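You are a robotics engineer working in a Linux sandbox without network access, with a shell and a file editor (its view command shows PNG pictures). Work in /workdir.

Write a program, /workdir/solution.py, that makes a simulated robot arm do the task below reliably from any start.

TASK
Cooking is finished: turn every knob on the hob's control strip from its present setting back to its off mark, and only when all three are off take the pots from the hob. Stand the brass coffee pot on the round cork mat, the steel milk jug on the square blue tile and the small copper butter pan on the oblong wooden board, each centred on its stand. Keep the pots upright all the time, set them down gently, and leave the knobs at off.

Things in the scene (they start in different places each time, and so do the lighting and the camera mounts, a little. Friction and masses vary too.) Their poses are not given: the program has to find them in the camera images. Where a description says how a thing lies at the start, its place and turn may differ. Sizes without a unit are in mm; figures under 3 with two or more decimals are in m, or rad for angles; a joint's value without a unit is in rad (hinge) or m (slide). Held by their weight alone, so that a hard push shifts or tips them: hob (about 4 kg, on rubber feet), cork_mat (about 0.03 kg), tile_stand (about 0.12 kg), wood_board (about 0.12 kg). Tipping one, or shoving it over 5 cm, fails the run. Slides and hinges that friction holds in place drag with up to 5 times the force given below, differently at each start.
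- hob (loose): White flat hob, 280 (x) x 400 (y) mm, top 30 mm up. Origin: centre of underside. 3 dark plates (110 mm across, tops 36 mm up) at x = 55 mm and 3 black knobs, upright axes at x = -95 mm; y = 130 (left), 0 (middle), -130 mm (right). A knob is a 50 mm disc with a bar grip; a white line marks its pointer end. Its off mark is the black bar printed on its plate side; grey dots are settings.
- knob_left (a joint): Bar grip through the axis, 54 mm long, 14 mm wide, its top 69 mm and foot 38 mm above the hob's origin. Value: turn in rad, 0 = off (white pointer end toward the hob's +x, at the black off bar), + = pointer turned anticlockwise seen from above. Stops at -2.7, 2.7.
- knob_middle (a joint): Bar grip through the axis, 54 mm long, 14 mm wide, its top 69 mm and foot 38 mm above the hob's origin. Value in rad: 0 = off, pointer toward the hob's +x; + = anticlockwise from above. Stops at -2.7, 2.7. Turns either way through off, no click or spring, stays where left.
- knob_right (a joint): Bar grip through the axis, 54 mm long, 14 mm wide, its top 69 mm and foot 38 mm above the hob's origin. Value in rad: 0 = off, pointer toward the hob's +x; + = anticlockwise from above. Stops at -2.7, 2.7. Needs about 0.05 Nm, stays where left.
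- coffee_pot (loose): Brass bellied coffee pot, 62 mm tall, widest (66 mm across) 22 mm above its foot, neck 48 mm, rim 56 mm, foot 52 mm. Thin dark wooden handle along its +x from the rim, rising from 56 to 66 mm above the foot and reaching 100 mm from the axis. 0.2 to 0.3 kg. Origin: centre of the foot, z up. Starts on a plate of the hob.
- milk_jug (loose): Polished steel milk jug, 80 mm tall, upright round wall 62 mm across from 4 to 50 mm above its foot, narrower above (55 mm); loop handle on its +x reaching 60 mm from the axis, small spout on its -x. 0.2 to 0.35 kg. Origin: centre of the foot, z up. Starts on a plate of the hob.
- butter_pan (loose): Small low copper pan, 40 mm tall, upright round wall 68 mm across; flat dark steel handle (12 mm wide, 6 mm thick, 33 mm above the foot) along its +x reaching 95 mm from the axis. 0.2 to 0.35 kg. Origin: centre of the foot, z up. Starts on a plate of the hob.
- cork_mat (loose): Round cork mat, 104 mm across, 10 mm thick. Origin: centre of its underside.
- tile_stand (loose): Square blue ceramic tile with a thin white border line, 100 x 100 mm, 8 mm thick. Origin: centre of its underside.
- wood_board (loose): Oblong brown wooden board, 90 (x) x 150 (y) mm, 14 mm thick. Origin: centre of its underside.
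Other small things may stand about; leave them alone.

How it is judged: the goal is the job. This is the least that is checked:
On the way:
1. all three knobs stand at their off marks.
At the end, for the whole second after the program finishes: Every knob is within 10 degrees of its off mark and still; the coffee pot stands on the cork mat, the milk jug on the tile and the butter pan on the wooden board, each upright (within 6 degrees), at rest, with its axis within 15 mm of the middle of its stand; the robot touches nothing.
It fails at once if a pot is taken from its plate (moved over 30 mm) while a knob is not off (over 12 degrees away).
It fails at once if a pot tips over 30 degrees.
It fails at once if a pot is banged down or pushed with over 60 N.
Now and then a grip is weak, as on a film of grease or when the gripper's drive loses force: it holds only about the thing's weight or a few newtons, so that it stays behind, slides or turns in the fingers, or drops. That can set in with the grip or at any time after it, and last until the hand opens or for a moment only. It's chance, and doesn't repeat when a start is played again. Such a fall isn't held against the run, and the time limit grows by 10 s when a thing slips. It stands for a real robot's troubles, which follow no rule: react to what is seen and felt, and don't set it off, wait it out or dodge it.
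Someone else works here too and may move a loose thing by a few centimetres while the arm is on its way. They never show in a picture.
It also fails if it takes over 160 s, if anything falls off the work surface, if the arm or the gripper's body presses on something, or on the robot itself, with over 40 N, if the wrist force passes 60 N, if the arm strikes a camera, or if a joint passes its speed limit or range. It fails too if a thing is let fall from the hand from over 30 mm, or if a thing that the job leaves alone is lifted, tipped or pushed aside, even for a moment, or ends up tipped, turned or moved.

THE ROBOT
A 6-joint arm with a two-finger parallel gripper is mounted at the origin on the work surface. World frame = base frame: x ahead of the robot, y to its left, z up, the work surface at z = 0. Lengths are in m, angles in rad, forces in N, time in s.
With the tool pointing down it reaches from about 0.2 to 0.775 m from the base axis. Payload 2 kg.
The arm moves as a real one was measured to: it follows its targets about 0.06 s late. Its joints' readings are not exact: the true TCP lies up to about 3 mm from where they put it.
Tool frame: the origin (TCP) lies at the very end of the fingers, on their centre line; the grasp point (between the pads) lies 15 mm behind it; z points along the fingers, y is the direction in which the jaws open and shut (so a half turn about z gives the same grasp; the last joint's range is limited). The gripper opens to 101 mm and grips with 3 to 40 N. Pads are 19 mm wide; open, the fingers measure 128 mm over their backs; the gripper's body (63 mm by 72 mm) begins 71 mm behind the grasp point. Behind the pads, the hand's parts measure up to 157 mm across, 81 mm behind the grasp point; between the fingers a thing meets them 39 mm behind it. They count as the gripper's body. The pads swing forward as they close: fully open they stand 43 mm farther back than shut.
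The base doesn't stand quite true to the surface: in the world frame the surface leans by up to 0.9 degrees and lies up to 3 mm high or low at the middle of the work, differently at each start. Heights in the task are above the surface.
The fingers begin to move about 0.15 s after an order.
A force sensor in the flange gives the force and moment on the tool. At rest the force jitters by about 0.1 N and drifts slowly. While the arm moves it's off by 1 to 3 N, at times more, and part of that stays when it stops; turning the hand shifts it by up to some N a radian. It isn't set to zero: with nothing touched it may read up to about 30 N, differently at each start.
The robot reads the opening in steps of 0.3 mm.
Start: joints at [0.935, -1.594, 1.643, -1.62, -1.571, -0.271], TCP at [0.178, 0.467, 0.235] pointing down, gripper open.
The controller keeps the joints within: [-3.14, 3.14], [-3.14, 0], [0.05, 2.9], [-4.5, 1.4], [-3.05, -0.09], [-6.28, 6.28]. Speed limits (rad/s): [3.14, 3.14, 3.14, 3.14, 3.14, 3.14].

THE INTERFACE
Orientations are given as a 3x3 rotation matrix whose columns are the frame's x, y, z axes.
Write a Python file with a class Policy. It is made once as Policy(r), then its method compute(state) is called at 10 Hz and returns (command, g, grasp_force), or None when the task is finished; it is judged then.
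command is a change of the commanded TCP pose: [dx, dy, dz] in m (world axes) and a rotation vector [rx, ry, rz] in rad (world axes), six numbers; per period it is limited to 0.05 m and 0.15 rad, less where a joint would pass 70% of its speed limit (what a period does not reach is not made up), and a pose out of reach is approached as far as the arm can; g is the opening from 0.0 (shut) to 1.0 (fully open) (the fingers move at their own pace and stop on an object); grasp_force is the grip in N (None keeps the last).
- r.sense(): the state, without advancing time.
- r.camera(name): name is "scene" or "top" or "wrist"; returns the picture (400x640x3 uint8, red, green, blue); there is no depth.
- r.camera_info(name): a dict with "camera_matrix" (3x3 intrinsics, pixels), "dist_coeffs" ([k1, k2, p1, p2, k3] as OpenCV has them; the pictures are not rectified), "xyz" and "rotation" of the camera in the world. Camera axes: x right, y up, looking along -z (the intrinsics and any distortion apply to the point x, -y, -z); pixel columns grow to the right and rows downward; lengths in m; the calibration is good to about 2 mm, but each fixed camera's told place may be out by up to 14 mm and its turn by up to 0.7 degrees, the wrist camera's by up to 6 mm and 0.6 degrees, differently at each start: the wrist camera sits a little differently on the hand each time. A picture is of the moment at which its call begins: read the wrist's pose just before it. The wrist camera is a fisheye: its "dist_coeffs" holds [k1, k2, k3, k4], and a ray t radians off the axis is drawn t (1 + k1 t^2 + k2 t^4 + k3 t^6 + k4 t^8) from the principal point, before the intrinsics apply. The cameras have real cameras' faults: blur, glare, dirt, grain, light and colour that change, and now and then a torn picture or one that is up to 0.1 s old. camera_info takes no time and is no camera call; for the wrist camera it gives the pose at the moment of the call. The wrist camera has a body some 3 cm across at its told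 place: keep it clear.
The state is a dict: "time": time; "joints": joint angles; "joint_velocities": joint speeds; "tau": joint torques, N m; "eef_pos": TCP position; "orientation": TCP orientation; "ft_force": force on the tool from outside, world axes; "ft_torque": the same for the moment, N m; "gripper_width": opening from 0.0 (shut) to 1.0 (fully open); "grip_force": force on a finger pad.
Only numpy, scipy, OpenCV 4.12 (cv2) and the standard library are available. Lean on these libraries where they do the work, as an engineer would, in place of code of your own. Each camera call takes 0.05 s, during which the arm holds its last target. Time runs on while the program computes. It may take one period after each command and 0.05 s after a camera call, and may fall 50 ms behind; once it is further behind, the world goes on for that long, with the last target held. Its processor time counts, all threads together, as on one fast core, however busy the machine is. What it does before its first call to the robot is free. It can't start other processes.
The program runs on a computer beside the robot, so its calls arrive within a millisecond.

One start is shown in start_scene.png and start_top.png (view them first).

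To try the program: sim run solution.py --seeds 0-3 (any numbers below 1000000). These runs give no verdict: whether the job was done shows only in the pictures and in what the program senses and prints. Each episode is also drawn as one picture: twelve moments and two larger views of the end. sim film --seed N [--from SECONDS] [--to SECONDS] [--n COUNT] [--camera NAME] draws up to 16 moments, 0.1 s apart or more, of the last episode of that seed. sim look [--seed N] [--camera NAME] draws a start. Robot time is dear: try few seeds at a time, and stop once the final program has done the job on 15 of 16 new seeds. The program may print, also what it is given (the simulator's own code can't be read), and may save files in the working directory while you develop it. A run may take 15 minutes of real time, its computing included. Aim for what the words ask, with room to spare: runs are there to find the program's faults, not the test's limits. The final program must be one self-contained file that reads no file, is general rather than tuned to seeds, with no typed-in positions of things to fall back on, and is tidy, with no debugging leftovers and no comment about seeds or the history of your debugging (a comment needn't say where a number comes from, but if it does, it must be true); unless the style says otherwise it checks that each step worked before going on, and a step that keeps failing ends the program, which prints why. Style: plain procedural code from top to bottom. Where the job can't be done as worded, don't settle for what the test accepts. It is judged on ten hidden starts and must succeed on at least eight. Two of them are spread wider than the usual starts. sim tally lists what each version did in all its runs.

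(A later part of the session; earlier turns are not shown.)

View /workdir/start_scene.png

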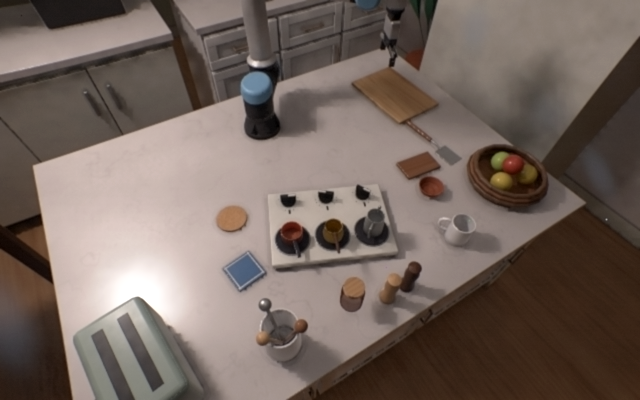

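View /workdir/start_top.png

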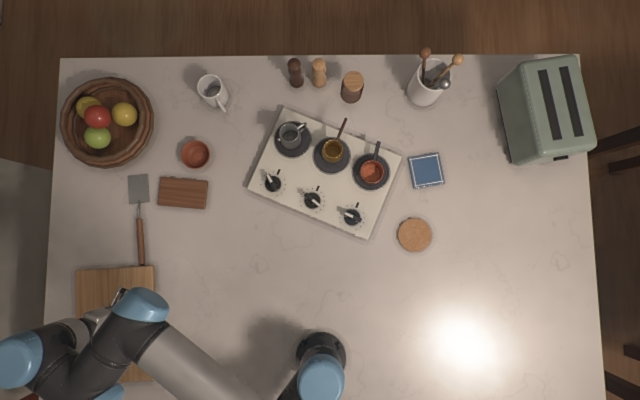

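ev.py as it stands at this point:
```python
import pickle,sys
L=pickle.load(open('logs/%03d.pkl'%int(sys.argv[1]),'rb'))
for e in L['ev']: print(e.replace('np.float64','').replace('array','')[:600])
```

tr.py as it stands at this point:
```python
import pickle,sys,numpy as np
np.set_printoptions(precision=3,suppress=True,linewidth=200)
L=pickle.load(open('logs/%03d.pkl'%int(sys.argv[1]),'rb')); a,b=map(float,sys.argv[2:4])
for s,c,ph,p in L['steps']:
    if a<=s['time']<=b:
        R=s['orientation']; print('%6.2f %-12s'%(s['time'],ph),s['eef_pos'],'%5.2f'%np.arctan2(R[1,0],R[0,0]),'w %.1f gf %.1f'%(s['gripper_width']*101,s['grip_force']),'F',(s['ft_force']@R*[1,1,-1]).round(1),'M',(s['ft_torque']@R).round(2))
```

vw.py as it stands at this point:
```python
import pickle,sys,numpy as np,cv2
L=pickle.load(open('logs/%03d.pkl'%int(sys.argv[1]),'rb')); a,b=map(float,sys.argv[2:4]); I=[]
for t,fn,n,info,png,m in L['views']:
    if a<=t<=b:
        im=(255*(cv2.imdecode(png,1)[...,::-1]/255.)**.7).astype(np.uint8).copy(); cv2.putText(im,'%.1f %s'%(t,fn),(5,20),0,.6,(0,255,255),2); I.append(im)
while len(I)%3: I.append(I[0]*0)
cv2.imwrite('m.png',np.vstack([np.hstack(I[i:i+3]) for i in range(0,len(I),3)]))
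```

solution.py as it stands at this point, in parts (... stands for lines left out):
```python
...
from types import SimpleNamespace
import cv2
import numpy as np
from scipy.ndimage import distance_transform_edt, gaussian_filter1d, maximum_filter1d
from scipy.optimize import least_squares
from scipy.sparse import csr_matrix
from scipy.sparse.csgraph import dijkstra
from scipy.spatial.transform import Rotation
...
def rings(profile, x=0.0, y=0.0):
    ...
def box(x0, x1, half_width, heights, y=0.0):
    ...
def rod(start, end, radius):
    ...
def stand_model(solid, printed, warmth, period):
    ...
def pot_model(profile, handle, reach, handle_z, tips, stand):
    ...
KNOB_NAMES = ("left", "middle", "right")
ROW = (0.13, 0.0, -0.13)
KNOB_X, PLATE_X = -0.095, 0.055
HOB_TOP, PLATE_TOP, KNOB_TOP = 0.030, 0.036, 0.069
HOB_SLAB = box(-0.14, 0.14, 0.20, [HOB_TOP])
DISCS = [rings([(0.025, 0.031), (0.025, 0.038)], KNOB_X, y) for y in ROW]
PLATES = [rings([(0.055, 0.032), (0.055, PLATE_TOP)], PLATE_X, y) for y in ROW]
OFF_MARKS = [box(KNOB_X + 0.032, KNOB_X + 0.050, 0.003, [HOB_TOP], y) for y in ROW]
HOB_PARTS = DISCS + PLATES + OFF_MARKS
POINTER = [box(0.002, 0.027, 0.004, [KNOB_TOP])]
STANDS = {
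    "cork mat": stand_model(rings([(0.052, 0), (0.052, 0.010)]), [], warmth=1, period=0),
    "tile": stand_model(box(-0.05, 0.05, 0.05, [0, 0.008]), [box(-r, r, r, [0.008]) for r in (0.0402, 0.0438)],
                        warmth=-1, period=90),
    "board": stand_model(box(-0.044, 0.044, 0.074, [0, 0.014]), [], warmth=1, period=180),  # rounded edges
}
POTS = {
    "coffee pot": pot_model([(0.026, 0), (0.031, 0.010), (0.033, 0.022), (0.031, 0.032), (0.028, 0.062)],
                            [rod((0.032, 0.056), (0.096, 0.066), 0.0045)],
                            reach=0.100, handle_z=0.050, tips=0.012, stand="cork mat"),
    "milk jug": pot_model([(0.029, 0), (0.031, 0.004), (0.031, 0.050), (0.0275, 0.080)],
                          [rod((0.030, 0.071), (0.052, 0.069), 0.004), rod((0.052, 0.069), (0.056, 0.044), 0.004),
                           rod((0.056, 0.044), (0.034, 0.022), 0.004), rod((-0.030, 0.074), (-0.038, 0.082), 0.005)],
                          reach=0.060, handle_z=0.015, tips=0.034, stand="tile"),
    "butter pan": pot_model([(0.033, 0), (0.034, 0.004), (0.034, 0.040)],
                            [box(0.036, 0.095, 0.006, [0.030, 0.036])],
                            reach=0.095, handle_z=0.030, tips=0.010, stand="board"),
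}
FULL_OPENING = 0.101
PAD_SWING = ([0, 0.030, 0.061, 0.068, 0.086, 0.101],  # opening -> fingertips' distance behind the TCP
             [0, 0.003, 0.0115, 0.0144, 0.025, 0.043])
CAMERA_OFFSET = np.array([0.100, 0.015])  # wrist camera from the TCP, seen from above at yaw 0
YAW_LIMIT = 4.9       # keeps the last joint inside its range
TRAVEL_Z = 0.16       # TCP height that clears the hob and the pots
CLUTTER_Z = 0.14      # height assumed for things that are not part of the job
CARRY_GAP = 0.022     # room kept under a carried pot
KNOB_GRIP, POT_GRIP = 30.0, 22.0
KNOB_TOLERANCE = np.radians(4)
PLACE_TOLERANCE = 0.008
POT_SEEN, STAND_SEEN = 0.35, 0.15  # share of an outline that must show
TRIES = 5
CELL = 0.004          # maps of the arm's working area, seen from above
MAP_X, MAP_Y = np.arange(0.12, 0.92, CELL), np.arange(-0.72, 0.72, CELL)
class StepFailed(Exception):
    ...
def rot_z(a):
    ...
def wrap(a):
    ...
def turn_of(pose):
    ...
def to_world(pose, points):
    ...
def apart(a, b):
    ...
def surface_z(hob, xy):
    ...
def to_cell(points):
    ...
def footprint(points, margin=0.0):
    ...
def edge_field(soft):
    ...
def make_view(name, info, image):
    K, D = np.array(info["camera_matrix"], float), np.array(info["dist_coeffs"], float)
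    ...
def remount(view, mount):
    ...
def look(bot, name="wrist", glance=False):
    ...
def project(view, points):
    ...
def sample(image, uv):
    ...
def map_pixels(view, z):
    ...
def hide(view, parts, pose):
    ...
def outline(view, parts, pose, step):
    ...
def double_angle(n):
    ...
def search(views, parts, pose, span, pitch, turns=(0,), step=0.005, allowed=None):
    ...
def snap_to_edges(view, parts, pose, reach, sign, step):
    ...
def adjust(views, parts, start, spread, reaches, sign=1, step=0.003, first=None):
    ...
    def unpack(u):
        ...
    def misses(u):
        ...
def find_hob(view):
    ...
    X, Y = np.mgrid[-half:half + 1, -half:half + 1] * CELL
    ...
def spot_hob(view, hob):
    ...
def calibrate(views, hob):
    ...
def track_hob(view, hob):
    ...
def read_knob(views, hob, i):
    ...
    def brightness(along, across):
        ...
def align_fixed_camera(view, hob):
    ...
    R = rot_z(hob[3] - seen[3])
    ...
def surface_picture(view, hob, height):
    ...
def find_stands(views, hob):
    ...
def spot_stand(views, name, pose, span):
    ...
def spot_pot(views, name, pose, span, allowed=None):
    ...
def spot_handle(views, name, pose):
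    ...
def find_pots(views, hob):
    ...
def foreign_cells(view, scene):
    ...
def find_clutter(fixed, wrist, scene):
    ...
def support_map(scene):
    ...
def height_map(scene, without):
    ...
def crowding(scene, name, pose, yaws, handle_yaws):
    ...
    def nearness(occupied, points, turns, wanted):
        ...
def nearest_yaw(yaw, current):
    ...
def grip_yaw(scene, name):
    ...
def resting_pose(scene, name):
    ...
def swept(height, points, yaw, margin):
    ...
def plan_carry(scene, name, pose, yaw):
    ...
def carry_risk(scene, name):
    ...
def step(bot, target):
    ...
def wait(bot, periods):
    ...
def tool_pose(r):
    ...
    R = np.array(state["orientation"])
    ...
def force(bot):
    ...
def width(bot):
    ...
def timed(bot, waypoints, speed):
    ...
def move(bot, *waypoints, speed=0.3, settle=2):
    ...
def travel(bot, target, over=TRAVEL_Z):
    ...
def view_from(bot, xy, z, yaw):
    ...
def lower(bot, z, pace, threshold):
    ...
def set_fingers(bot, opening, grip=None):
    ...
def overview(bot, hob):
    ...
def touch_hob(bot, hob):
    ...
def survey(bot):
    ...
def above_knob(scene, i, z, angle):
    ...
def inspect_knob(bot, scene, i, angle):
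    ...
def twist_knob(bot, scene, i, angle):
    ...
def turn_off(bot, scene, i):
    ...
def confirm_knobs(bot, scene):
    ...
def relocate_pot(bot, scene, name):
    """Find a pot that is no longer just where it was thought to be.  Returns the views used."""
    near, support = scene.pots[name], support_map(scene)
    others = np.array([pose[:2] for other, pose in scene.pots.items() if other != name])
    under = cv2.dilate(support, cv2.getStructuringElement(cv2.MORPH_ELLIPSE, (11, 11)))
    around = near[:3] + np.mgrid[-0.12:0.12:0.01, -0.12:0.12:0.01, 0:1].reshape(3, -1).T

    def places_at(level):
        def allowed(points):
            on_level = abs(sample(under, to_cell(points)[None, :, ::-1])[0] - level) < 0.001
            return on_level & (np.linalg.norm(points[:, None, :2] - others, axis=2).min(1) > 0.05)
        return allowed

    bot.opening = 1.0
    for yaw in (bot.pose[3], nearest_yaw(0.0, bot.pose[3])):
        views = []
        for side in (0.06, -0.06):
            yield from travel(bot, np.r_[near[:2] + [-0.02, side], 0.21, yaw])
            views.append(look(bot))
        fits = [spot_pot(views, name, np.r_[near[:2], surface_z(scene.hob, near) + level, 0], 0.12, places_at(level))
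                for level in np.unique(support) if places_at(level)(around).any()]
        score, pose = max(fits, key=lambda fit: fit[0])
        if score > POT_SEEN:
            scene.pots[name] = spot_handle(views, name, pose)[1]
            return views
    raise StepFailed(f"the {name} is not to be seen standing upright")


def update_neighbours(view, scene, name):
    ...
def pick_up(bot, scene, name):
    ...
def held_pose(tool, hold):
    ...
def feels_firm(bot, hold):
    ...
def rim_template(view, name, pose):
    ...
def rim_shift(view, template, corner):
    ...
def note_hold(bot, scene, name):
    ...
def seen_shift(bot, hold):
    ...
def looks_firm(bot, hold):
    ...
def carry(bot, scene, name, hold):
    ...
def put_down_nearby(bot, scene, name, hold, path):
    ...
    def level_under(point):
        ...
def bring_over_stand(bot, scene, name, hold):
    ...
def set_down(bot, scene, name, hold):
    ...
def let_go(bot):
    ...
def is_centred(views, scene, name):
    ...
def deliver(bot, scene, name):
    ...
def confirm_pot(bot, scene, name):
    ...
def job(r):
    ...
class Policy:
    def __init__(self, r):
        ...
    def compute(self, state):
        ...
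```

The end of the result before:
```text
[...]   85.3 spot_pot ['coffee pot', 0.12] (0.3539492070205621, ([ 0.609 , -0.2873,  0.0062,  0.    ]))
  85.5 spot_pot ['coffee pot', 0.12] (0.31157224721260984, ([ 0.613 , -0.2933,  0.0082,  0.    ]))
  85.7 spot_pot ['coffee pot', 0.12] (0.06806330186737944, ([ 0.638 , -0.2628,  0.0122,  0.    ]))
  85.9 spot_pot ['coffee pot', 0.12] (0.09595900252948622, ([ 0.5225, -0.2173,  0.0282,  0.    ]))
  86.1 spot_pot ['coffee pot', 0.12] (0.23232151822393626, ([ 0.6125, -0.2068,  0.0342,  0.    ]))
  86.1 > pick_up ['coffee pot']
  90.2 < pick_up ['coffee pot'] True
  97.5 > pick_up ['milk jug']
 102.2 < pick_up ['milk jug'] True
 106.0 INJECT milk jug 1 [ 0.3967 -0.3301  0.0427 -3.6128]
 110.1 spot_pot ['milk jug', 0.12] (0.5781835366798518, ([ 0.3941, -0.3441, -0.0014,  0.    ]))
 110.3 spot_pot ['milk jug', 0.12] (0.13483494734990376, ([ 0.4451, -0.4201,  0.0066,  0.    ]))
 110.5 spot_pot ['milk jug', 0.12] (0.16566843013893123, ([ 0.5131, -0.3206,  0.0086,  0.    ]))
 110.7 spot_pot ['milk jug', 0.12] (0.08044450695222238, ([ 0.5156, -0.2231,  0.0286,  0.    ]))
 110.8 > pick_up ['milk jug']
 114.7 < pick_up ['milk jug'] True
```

```bash
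cd /workdir; python3 ev.py 11 | awk '$1>78 && $1<83' | cut -c1-150; python3 tr.py 11 80.6 83; python3 vw.py 11 75 89
```

View /workdir/m.png

```text
  78.2 spot_pot ['coffee pot', 0.12] (0.14804103468239124, ([ 0.595 , -0.2623,  0.0123,  0.    ]))
  78.4 spot_pot ['coffee pot', 0.12] (0.11378677436413648, ([ 0.51  , -0.1858,  0.0283,  0.    ]))
  78.6 spot_pot ['coffee pot', 0.12] (0.2076691636325702, ([ 0.5975, -0.1758,  0.0343,  0.    ]))
  78.6 spot_handle ['coffee pot'] (0.40706501359744185, ([ 0.6105, -0.2798,  0.0083, -2.618 ]))
  78.6 < relocate_pot ['coffee pot'] [ 0.6105 -0.2798  0.0083 -2.618 ]
  78.6 spot_pot ['coffee pot', 0.04] (0.40274609705452713, ([ 0.6105, -0.2795,  0.0081, -2.618 ]))
  78.7 spot_stand ['cork mat', 0.04] (0.6282072719300877, ([ 0.567 , -0.355 , -0.0019,  0.    ]))
  78.7 is_centred ['coffee pot'] False
  78.7 > pick_up ['coffee pot']
  80.8 spot_pot ['coffee pot', 0.05] (0.39702594011585113, ([ 0.616 , -0.2883,  0.0083, -2.618 ]))
  81.7 spot_pot ['coffee pot', 0.05] (0.34352331257498275, ([ 0.6155, -0.2923,  0.0083, -2.618 ]))
  81.7 < pick_up ['coffee pot'] False
  82.0 < set_fingers [0.1230751488095238] 0.1010751488095238
  82.9 > relocate_pot ['coffee pot']
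 80.69 pick_up      [ 0.61 -0.28  0.1 ] -2.09 w 101.1 gf 0.0 F [4.2 0.2 4.3] M [-0.05 -0.06 -0.05]
 80.94 pick_up      [ 0.611 -0.28   0.097] -2.09 w 101.1 gf 0.0 F [ 4.  -0.6  4. ] M [-0.05 -0.05 -0.06]
 81.04 pick_up      [ 0.612 -0.282  0.088] -2.09 w 101.1 gf 0.0 F [3.3 0.3 4.3] M [-0.07 -0.06 -0.04]
 81.14 pick_up      [ 0.614 -0.284  0.072] -2.09 w 101.1 gf 0.0 F [ 3.1 -0.1  5. ] M [-0.06 -0.05 -0.04]
 81.24 pick_up      [ 0.615 -0.286  0.057] -2.09 w 101.1 gf 0.0 F [ 2.6 -0.1  3.9] M [-0.05 -0.05 -0.03]
 81.34 pick_up      [ 0.616 -0.288  0.048] -2.09 w 101.1 gf 0.0 F [3.5 0.8 4.4] M [-0.07 -0.04 -0.05]
 81.44 pick_up      [ 0.616 -0.288  0.045] -2.09 w 101.1 gf 0.0 F [ 3.1 -0.2  4.3] M [-0.05 -0.05 -0.04]
 81.54 set_fingers  [ 0.616 -0.288  0.045] -2.09 w 101.1 gf 0.0 F [ 2.8 -0.   4.3] M [-0.05 -0.05 -0.04]
 81.79 set_fingers  [ 0.616 -0.288  0.045] -2.09 w 101.1 gf 0.0 F [2.9 0.1 4.5] M [-0.06 -0.05 -0.05]
 81.89 set_fingers  [ 0.616 -0.288  0.045] -2.09 w 101.1 gf 0.0 F [3.  0.1 4.3] M [-0.07 -0.05 -0.03]
 81.99 deliver      [ 0.616 -0.288  0.045] -2.09 w 101.1 gf 0.0 F [3. 0. 4.] M [-0.06 -0.06 -0.05]
 82.09 deliver      [ 0.616 -0.288  0.048] -2.09 w 101.1 gf 0.0 F [ 2.5 -0.2  3.2] M [-0.05 -0.05 -0.04]
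 82.19 deliver      [ 0.616 -0.288  0.058] -2.09 w 101.1 gf 0.0 F [ 3.5 -0.3  3.9] M [-0.04 -0.04 -0.04]
 82.29 deliver      [ 0.616 -0.288  0.074] -2.09 w 101.1 gf 0.0 F [ 2.7 -0.   4.5] M [-0.03 -0.04 -0.05]
 82.39 deliver      [ 0.616 -0.288  0.093] -2.09 w 101.1 gf 0.0 F [ 3.6 -0.1  3.2] M [-0.05 -0.04 -0.05]
 82.49 deliver      [ 0.616 -0.288  0.112] -2.09 w 101.1 gf 0.0 F [ 2.9 -0.6  4.8] M [-0.05 -0.06 -0.04]
 82.59 deliver      [ 0.616 -0.288  0.128] -2.09 w 101.1 gf 0.0 F [ 3.5 -0.9  4.1] M [-0.04 -0.03 -0.04]
 82.69 deliver      [ 0.616 -0.288  0.138] -2.09 w 101.1 gf 0.0 F [ 3.7 -0.9  4.2] M [-0.07 -0.06 -0.05]
 82.79 deliver      [ 0.616 -0.288  0.14 ] -2.09 w 101.1 gf 0.0 F [ 2.9 -0.3  3.6] M [-0.05 -0.04 -0.05]
 82.89 relocate_pot [ 0.616 -0.288  0.14 ] -2.09 w 101.1 gf 0.0 F [ 3.4 -0.7  3.7] M [-0.04 -0.04 -0.04]
 82.99 relocate_pot [ 0.616 -0.288  0.144] -2.09 w 101.1 gf 0.0 F [ 3.3 -0.3  2.7] M [-0.02 -0.03 -0.05]
```

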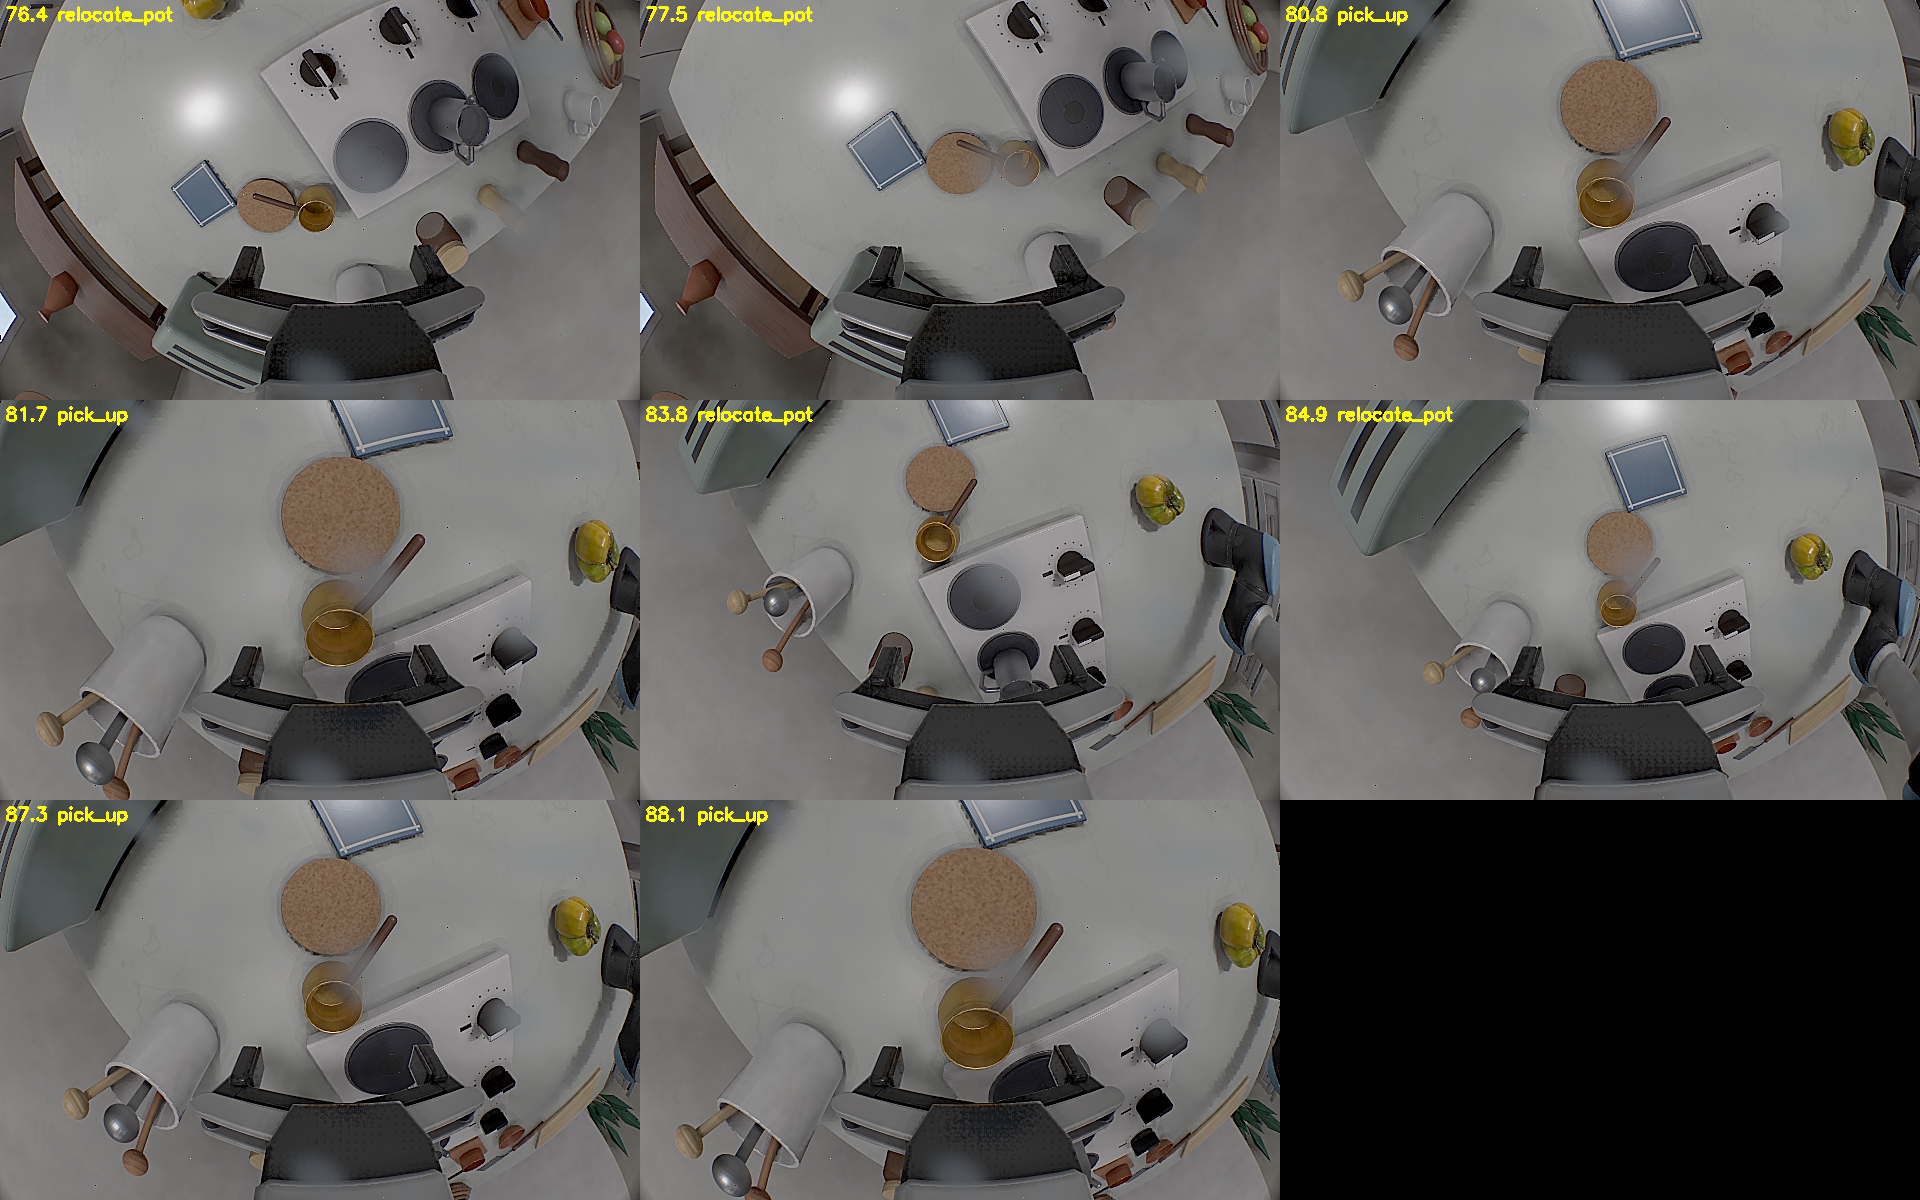

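```bash
cd /workdir; python3 - <<'E'
s=open('solution.py').read()
def rep(a,b):
    global s
    assert a in s,a
    s=s.replace(a,b)
rep('''    under = cv2.dilate(support, cv2.getStructuringElement(cv2.MORPH_ELLIPSE, (11, 11)))
''','')
rep('''    def places_at(level):
        def allowed(points):
            on_level = abs(sample(under, to_cell(points)[None, :, ::-1])[0] - level) < 0.001
''','''    def places_at(level):
        """Where the pot could stand at this height; a stand may have been nudged by the fall."""
        room = (distance_transform_edt(support != level) * CELL).astype(np.float32)

        def allowed(points):
            on_level = sample(room, to_cell(points)[None, :, ::-1])[0] < 0.04
''')
open('solution.py','w').write(s)
E
awk 'length>120{print FILENAME": "FNR}' solution.py; wc -l solution.py; sed -n '/^# -* moving/,$p' solution.py
```

```text
1130 solution.py
# ---------------------------------------------------------------- moving

def step(bot, target):
    """One period towards the target [x, y, z, yaw]."""
    change = target - bot.pose
    bot.pose = np.array(target, float)
    yield np.r_[change[:3], 0, 0, change[3]], bot.opening, bot.grip


def wait(bot, periods):
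    for _ in range(periods):
        yield from step(bot, bot.pose)


def tool_pose(r):
    state = r.sense()
    R = np.array(state["orientation"])
    return np.r_[state["eef_pos"], np.arctan2(R[1, 0], R[0, 0])]


def force(bot):
    return np.array(bot.r.sense()["ft_force"])


def width(bot):
    return bot.r.sense()["gripper_width"] * FULL_OPENING


def timed(bot, waypoints, speed):
    """One target per period along the waypoints, starting and ending gently."""
    path = np.vstack([bot.pose, waypoints])
    change = np.diff(path, axis=0)
    periods = np.maximum(np.linalg.norm(change[:, :3], axis=1) / (0.1 * speed), abs(change[:, 3]) / 0.13)
    clock = np.r_[0, np.cumsum(periods + 1e-6)]
    n = int(np.ceil(clock[-1])) + 2
    pace = np.minimum(np.minimum(np.arange(n) + 1, n - np.arange(n)), 3)
    return np.transpose([np.interp(np.cumsum(pace) / pace.sum() * clock[-1], clock, axis) for axis in path.T])


def move(bot, *waypoints, speed=0.3, settle=2):
    for target in timed(bot, waypoints, speed):
        yield from step(bot, target)
    yield from wait(bot, settle)
    if settle:  # make up for whatever the controller cut short
        error = bot.pose - tool_pose(bot.r)
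        error[3] = wrap(error[3])
        if np.linalg.norm(error * [1, 1, 1, 0.1]) > 0.003:
            goal, bot.pose = bot.pose, bot.pose - error
            yield from move(bot, goal, speed=speed, settle=0)
            yield from wait(bot, settle)


def travel(bot, target, over=TRAVEL_Z):
    """Rise, cross at a safe height, and come down on the target."""
    across = [np.r_[p[:2], max(p[2], over), p[3]] for p in (bot.pose, target)]
    yield from move(bot, *across, target)


def view_from(bot, xy, z, yaw):
    """A wrist view with the camera above xy and the TCP at height z."""
    tcp = np.asarray(xy[:2]) - rot_z(yaw)[:2, :2] @ CAMERA_OFFSET
    yield from travel(bot, np.r_[tcp, z, yaw])
    return look(bot)


def lower(bot, z, pace, threshold):
    """Go down to z by pace each period.  On meeting something, stop and return the force felt."""
    rest = force(bot)[2]
    while bot.pose[2] > z + 1e-6:
        yield from step(bot, bot.pose - [0, 0, min(pace, bot.pose[2] - z), 0])
        push = force(bot)[2] - rest
        if threshold < push < 2 * threshold:  # a real contact is still there at rest
            yield from wait(bot, 1)
            push = force(bot)[2] - rest
        if push > threshold:
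            return push
        rest += 0.2 * np.clip(push, -1, 1)
    return 0.0


def set_fingers(bot, opening, grip=None):
    """Open or close to a width and wait until the fingers have stopped."""
    bot.opening, bot.grip = min(opening / FULL_OPENING, 1.0), grip or bot.grip
    yield from wait(bot, 2)
    for _ in range(20):
        before = width(bot)
        yield from wait(bot, 1)
        if abs(width(bot) - before) < 0.0005:
            break
    return width(bot)


# ---------------------------------------------------------------- survey

def overview(bot, hob):
    """High wrist views from both sides of the hob, the nearer side first."""
    views = []
    for side in sorted((0.27, -0.27), key=lambda y: abs(y - bot.pose[1])):
        views.append((yield from view_from(bot, (hob[0] + 0.06, side), 0.28, 0.0)))
    return views


def touch_hob(bot, hob):
    """Feel how much higher the hob's top is than the pictures make it."""
    spot = to_world(hob, [-0.03, 0.065, HOB_TOP])
    yield from set_fingers(bot, 0.0)
    yield from travel(bot, np.r_[spot[:2], spot[2] + 0.05, hob[3]])
    yield from move(bot, np.r_[spot[:2], spot[2] + 0.010, hob[3]], speed=0.1)
    felt = yield from lower(bot, spot[2] - 0.010, 0.0007, 3.0)
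    error = bot.r.sense()["eef_pos"][2] - spot[2]
    yield from move(bot, np.r_[spot[:2], hob[2] + 0.11, hob[3]], settle=0)
    if not felt:
        raise StepFailed("the hob's top is not where the pictures put it")
    return error


def survey(bot):
    """Find everything, and calibrate the wrist camera on the hob."""
    for _ in range(TRIES):
        fixed = [look(bot, "top"), look(bot, "scene")]
        score, hob = find_hob(fixed[0])
        if score < 0.6:
            score, hob = max((score, hob), find_hob(fixed[1]), key=lambda found: found[0])
        if score > 0.5:
            break
    else:
        raise StepFailed("the hob is not in sight")

    for _ in range(2):
        high = yield from overview(bot, hob)
        turned = yield from view_from(bot, to_world(hob, [-0.08, 0, 0]), TRAVEL_Z, wrap(hob[3]) - 2.6)
        close = yield from view_from(bot, to_world(hob, [0.03, 0, 0]), TRAVEL_Z, hob[3])
        wrist = high + [turned, close]
        hob, bot.mount, miss = calibrate(wrist, hob)
        if miss < 0.5 and np.linalg.norm(bot.mount[:3]) < 0.015:
            break
    else:
        raise StepFailed("the wrist camera's views of the hob do not agree")

    error = yield from touch_hob(bot, hob)
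    hob[2] += error
    bot.mount[:3] += close.told[0].T @ [0, 0, error]
    for view in wrist:
        remount(view, bot.mount)
    for view in fixed:
        align_fixed_camera(view, hob)

    scene = SimpleNamespace(hob=hob, stands={}, pots={})
    for name, (score, pose) in find_stands(fixed + high, hob).items():
        if score < STAND_SEEN:
            raise StepFailed(f"the {name} is not in sight")
        nearer = min(high, key=lambda view: apart(view.t, pose))
        scene.stands[name] = spot_stand([nearer], name, pose, 0.010)[1]
    for name, (score, pose) in find_pots(high + [close], hob).items():
        if score < 0.25:
            raise StepFailed(f"the {name} is not on a plate")
        scene.pots[name] = pose
    scene.clutter = find_clutter(fixed, high, scene)
    scene.knobs = [read_knob([turned, close], hob, i) for i in range(3)]
    return scene


# ---------------------------------------------------------------- knobs

def above_knob(scene, i, z, angle):
    return np.r_[to_world(scene.hob, [KNOB_X, ROW[i], z]), scene.hob[3] + angle]


def inspect_knob(bot, scene, i, angle):
    """Hover over a knob with the jaws at an angle, and update the hob's pose and the knob's turn."""
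    for z in (0.11, 0.14, 0.18):
        yield from travel(bot, above_knob(scene, i, z, angle), over=scene.hob[2] + 0.11)
        view = look(bot)
        hob = track_hob(view, scene.hob)
        if hob is not None:
            scene.hob = hob
            scene.knobs[i] = read_knob([view], hob, i)
            if scene.knobs[i] is not None:
                return scene.knobs[i]
    raise StepFailed(f"the {KNOB_NAMES[i]} knob cannot be read")


def twist_knob(bot, scene, i, angle):
    """Grip the bar and turn it to off, giving way to sideways force so that the hob is not shoved."""
    yield from move(bot, above_knob(scene, i, KNOB_TOP + 0.004, angle), speed=0.15, settle=1)
    blocked = yield from lower(bot, above_knob(scene, i, 0.046, angle)[2], 0.005, 7.0)
    if not blocked:
        yield from wait(bot, 1)
        rest = force(bot) @ rot_z(bot.pose[3])  # the sensor's offset turns with the hand
        if 0.009 < (yield from set_fingers(bot, 0.0, KNOB_GRIP)) < 0.022:
            for target in timed(bot, [np.r_[bot.pose[:3], scene.hob[3]]], 0.1):
                push = (force(bot) - rot_z(bot.pose[3]) @ rest)[:2]
                size = np.linalg.norm(push)
                if size > 35 or abs(bot.r.sense()["ft_torque"][2]) > 1.5:
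                    break
                give = push / max(size, 1e-6) * min(max(size - 4, 0) * 4e-5, 6e-4)
                yield from step(bot, np.r_[bot.pose[:2] + give, target[2:]])
            yield from wait(bot, 2)
        yield from set_fingers(bot, 0.045)
    yield from move(bot, np.r_[bot.pose[:2], scene.hob[2] + 0.11, bot.pose[3]], speed=0.2, settle=0)


def turn_off(bot, scene, i):
    bot.opening = 0.045 / FULL_OPENING
    angle = yield from inspect_knob(bot, scene, i, scene.knobs[i] or 0.0)
    for _ in range(TRIES):
        if abs(angle) < KNOB_TOLERANCE:
            return
        yield from twist_knob(bot, scene, i, angle)
        angle = yield from inspect_knob(bot, scene, i, 0.0)
    if abs(angle) >= KNOB_TOLERANCE:
        raise StepFailed(f"the {KNOB_NAMES[i]} knob stays {np.degrees(angle):.0f} degrees from off")


def confirm_knobs(bot, scene):
    """Look at all three knobs together, and deal with any that is not seen to be off."""
    bot.opening = 1.0
    view = yield from view_from(bot, to_world(scene.hob, [-0.04, 0, 0]), TRAVEL_Z, scene.hob[3])
    hob = track_hob(view, scene.hob)
    angles = [None if hob is None else read_knob([view], hob, i) for i in range(3)]
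    for i, angle in enumerate(angles):
        scene.knobs[i] = angle
        if angle is None or abs(angle) > 1.5 * KNOB_TOLERANCE:
            yield from turn_off(bot, scene, i)
    print("The knobs are off:", ", ".join(f"{np.degrees(angle):.1f}" for angle in scene.knobs), "degrees.")


# ---------------------------------------------------------------- pots

def relocate_pot(bot, scene, name):
    """Find a pot that is no longer just where it was thought to be.  Returns the views used."""
    near, support = scene.pots[name], support_map(scene)
    others = np.array([pose[:2] for other, pose in scene.pots.items() if other != name])
    around = near[:3] + np.mgrid[-0.12:0.12:0.01, -0.12:0.12:0.01, 0:1].reshape(3, -1).T

    def places_at(level):
        """Where the pot could stand at this height; a stand may have been nudged by the fall."""
        room = (distance_transform_edt(support != level) * CELL).astype(np.float32)

        def allowed(points):
            on_level = sample(room, to_cell(points)[None, :, ::-1])[0] < 0.04
            return on_level & (np.linalg.norm(points[:, None, :2] - others, axis=2).min(1) > 0.05)
        return allowed

    bot.opening = 1.0
    for yaw in (bot.pose[3], nearest_yaw(0.0, bot.pose[3])):
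        views = []
        for side in (0.06, -0.06):
            yield from travel(bot, np.r_[near[:2] + [-0.02, side], 0.21, yaw])
            views.append(look(bot))
        fits = [spot_pot(views, name, np.r_[near[:2], surface_z(scene.hob, near) + level, 0], 0.12, places_at(level))
                for level in np.unique(support) if places_at(level)(around).any()]
        score, pose = max(fits, key=lambda fit: fit[0])
        if score > POT_SEEN:
            scene.pots[name] = spot_handle(views, name, pose)[1]
            return views
    raise StepFailed(f"the {name} is not to be seen standing upright")


def update_neighbours(view, scene, name):
    """Note whether another pot in view has been moved, so that the carry keeps clear of it."""
    for other, pose in scene.pots.items():
        if other != name and apart(pose, scene.pots[name]) < 0.2:
            score, seen = spot_pot([view], other, pose, 0.05)
            if score > 0.45:
                scene.pots[other] = seen


def pick_up(bot, scene, name):
    """Grip a pot from above, after a last look from just over its rim.  True if it is in the fingers."""
    pot = POTS[name]
    bot.opening = 1.0
    yaw = nearest_yaw(grip_yaw(scene, name), bot.pose[3])
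    for above_rim in (0.03, -0.025):  # the open fingers end 43 mm above the TCP
        pose = scene.pots[name]
        target = np.r_[pose[:2], pose[2] + pot.height + above_rim, yaw]
        yield from travel(bot, target) if above_rim > 0 else move(bot, target, speed=0.2)
        view = look(bot)
        score, seen = spot_pot([view], name, pose, 0.05)
        if score < POT_SEEN or apart(seen, pose) > 0.012:
            return False
        scene.pots[name] = seen
        if above_rim > 0:
            update_neighbours(view, scene, name)
    yield from move(bot, np.r_[seen[:2], bot.pose[2:]], settle=0)
    depth = seen[2] + pot.tips - np.interp(2 * pot.radius, *PAD_SWING)
    if (yield from lower(bot, depth, 0.005, 7.0)):
        return False
    yield from set_fingers(bot, 2 * pot.radius + 0.008)
    return abs((yield from set_fingers(bot, 0.0, POT_GRIP)) - 2 * pot.radius) < 0.006


def held_pose(tool, hold):
    """Where the gripped pot is if it has not moved in the fingers."""
    return tool + [0, 0, -hold.tcp_above_foot, hold.handle_turn]


def feels_firm(bot, hold):
    return abs(width(bot) - hold.width) < 0.002 and bot.r.sense()["grip_force"] > 0.5 * POT_GRIP


def rim_template(view, name, pose):
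    """The edges along the near side of a held pot's rim, between the fingers, and where they are."""
    rim = project(view, to_world(pose, POTS[name].body[1]))
    near = rim[np.argsort(rim[:, 1])[:13]]
    mask = np.zeros(view.clear.shape, np.uint8)
    cv2.polylines(mask, [np.round(near[near[:, 0].argsort()]).astype(np.int32)], False, 1, 9)
    x, y, w, h = cv2.boundingRect(mask)
    return (view.field * mask[..., None])[y:y + h, x:x + w], (x, y)


def rim_shift(view, template, corner):
    """How many pixels the rim has moved since the template was taken; infinite if it is not seen."""
    (x, y), (h, w), span = corner, template.shape[:2], 30
    window = view.field[y - span:y + h + span, x - span:x + w + span]
    match = cv2.matchTemplate(window, template, cv2.TM_CCORR) / (template ** 2).sum()
    distance = np.hypot(*np.mgrid[-span:span + 1, -span:span + 1])
    if match[distance < 4].max() > max(0.7 * match.max(), 0.33):
        return 0.0
    return distance.flat[match.argmax()] if match.max() > 0.4 else np.inf


def note_hold(bot, scene, name):
    """How the pot sits in the fingers just after the grip, to compare with later."""
    pose = scene.pots[name]
    return SimpleNamespace(tcp_above_foot=bot.pose[2] - pose[2], handle_turn=pose[3] - bot.pose[3],
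                           width=width(bot), rim=rim_template(look(bot), name, pose))


def seen_shift(bot, hold):
    return rim_shift(look(bot, glance=True), *hold.rim)


def looks_firm(bot, hold):
    return any(seen_shift(bot, hold) < 5 for _ in range(2))  # one bad picture is no slip


def carry(bot, scene, name, hold):
    """Take the gripped pot to above its stand.  If the grip gives way, put it down and return False."""
    start = held_pose(bot.pose, hold)
    path = plan_carry(scene, name, start, bot.pose[3])[0] + [0, 0, hold.tcp_above_foot, 0]
    lift = np.r_[bot.pose[:2], max(bot.pose[2], min(path[0, 2], bot.pose[2] + CARRY_GAP)), bot.pose[3]]
    for waypoints, speed in (([lift], 0.08), (path, 0.18)):
        targets = timed(bot, waypoints, speed)
        for n, target in enumerate(targets):
            yield from step(bot, target)
            glance = (len(targets) - 1 - n) % 2 == 0
            if not feels_firm(bot, hold) or (glance and not looks_firm(bot, hold)):
                print(f"The grip on the {name} gave way.")
                yield from put_down_nearby(bot, scene, name, hold, path)
                return False
    yield from wait(bot, 2)
    return True


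def put_down_nearby(bot, scene, name, hold, path):
    """Stand a slipping pot on the nearest flat place along its path, unless it has left the fingers."""
    yield from wait(bot, 1)
    pot, support = POTS[name], support_map(scene)
    height = height_map(scene, name)

    def level_under(point):
        cells = footprint(rings([(pot.radius - 0.004, 0)], *point[:2]))
        return support[cells].min() if height[cells].max() - support[cells].min() < 0.007 else None

    here = np.linalg.norm((path - bot.pose)[:, :2], axis=1).argmin()
    if level_under(bot.pose) is None and seen_shift(bot, hold) < 14:
        flat = [k for k in range(len(path)) if level_under(path[k]) is not None]
        there = min(flat, key=lambda k: abs(k - here), default=here)
        way = path[np.linspace(here, there, abs(there - here) + 1).astype(int)]
        for target in timed(bot, way, 0.08):
            if width(bot) < pot.radius:
                break
            yield from step(bot, target)
    if width(bot) > pot.radius:
        ground = height[footprint(rings([(pot.radius + 0.016, 0)], *bot.pose[:2]))].max()
        foot = max(level_under(bot.pose) or 0, ground - pot.tips + 0.006) + surface_z(scene.hob, bot.pose)
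        yield from lower(bot, foot + hold.tcp_above_foot, 0.0015, 3.5)


def bring_over_stand(bot, scene, name, hold):
    """Carry the pot until it is seen to hang over the middle of its stand.  False if the grip gave way."""
    pot = POTS[name]
    if not (yield from carry(bot, scene, name, hold)):
        return False
    for _ in range(TRIES):
        view = hide(look(bot), pot.body + pot.handle, held_pose(bot.pose, hold))
        score, seen = spot_stand([view], pot.stand, scene.stands[pot.stand], 0.06)
        if score < STAND_SEEN:
            yield from move(bot, bot.pose + [0, 0, 0.03, 0], speed=0.15)
            continue
        scene.stands[pot.stand] = seen
        if apart(seen, bot.pose) < 0.010:
            yield from move(bot, np.r_[seen[:2], bot.pose[2:]], settle=0)
            return True
        if not (yield from carry(bot, scene, name, hold)):
            return False
    raise StepFailed(f"the {pot.stand} is not to be seen under the {name}")


def set_down(bot, scene, name, hold):
    """Lower the pot until it is felt to stand."""
    level = resting_pose(scene, name)[2] + hold.tcp_above_foot
    if bot.pose[2] > level + 0.03:
        yield from move(bot, np.r_[bot.pose[:2], level + 0.025, bot.pose[3]], speed=0.12, settle=1)
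    if width(bot) > POTS[name].radius and not (yield from lower(bot, level + 0.007, 0.0015, 4.0)):
        yield from lower(bot, level - 0.007, 0.0007, 3.0)


def let_go(bot):
    """Open only as far as needed, and rise clear."""
    yield from set_fingers(bot, width(bot) + 0.022)
    yield from move(bot, np.r_[bot.pose[:2], max(bot.pose[2], 0.14), bot.pose[3]], speed=0.2)


def is_centred(views, scene, name):
    """Whether the pot is seen upright on the middle of its stand."""
    pot = POTS[name]
    if apart(scene.pots[name], scene.stands[pot.stand]) > 0.08:
        return False
    pot_score, pose = spot_pot(views, name, np.r_[resting_pose(scene, name)[:3], scene.pots[name][3]], 0.04)
    if pot_score < POT_SEEN:
        return False
    views = [hide(view, pot.body + pot.handle, pose) for view in views]
    stand_score, stand = spot_stand(views, pot.stand, scene.stands[pot.stand], 0.04)
    if stand_score < STAND_SEEN:
        return False
    scene.stands[pot.stand] = stand
    if apart(pose, stand) > PLACE_TOLERANCE:
        return False
    scene.pots[name] = pose
    print(f"The {name} stands {1000 * apart(pose, stand):.1f} mm from the middle of the {pot.stand}.")
    return True


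def deliver(bot, scene, name):
    """Stand a pot on the middle of its stand, starting over from wherever it is after a mishap."""
    for _ in range(TRIES):
        arrived = False
        if (yield from pick_up(bot, scene, name)):
            hold = note_hold(bot, scene, name)
            arrived = yield from bring_over_stand(bot, scene, name, hold)
            if arrived:
                yield from set_down(bot, scene, name, hold)
            scene.pots[name] = held_pose(bot.pose, hold)
        yield from let_go(bot)
        if arrived and is_centred([look(bot)], scene, name):
            return
        print(f"Looking for the {name} again.")
        if is_centred((yield from relocate_pot(bot, scene, name)), scene, name):
            return
    raise StepFailed(f"the {name} could not be stood on the {POTS[name].stand}")


def confirm_pot(bot, scene, name):
    """Look at a delivered pot once more, and put it right if it is off the middle."""
    yield from travel(bot, np.r_[scene.pots[name][:2], TRAVEL_Z, bot.pose[3]])
    if not is_centred([look(bot)], scene, name):
        if not is_centred((yield from relocate_pot(bot, scene, name)), scene, name):
            yield from deliver(bot, scene, name)


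# ---------------------------------------------------------------- the job

def job(r):
    bot = SimpleNamespace(r=r, pose=tool_pose(r), opening=1.0, grip=POT_GRIP, mount=np.zeros(6))
    scene = yield from survey(bot)

    for i in range(3):
        yield from turn_off(bot, scene, i)
    yield from confirm_knobs(bot, scene)

    waiting, delivered = list(POTS), []
    while waiting:
        name = min(waiting, key=lambda n: carry_risk(scene, n))
        yield from deliver(bot, scene, name)
        waiting.remove(name)
        delivered.append(name)

    for name in sorted(delivered[:-1], key=lambda n: apart(scene.pots[n], bot.pose)):
        yield from confirm_pot(bot, scene, name)
    yield from confirm_knobs(bot, scene)
    print("Done: the knobs are off and each pot is on its stand.")


class Policy:
    def __init__(self, r):
        self.commands = job(r)

    def compute(self, state):
        try:
            return next(self.commands, None)
        except StepFailed as reason:
            print(f"Stopped: {reason}.")
            return None
```

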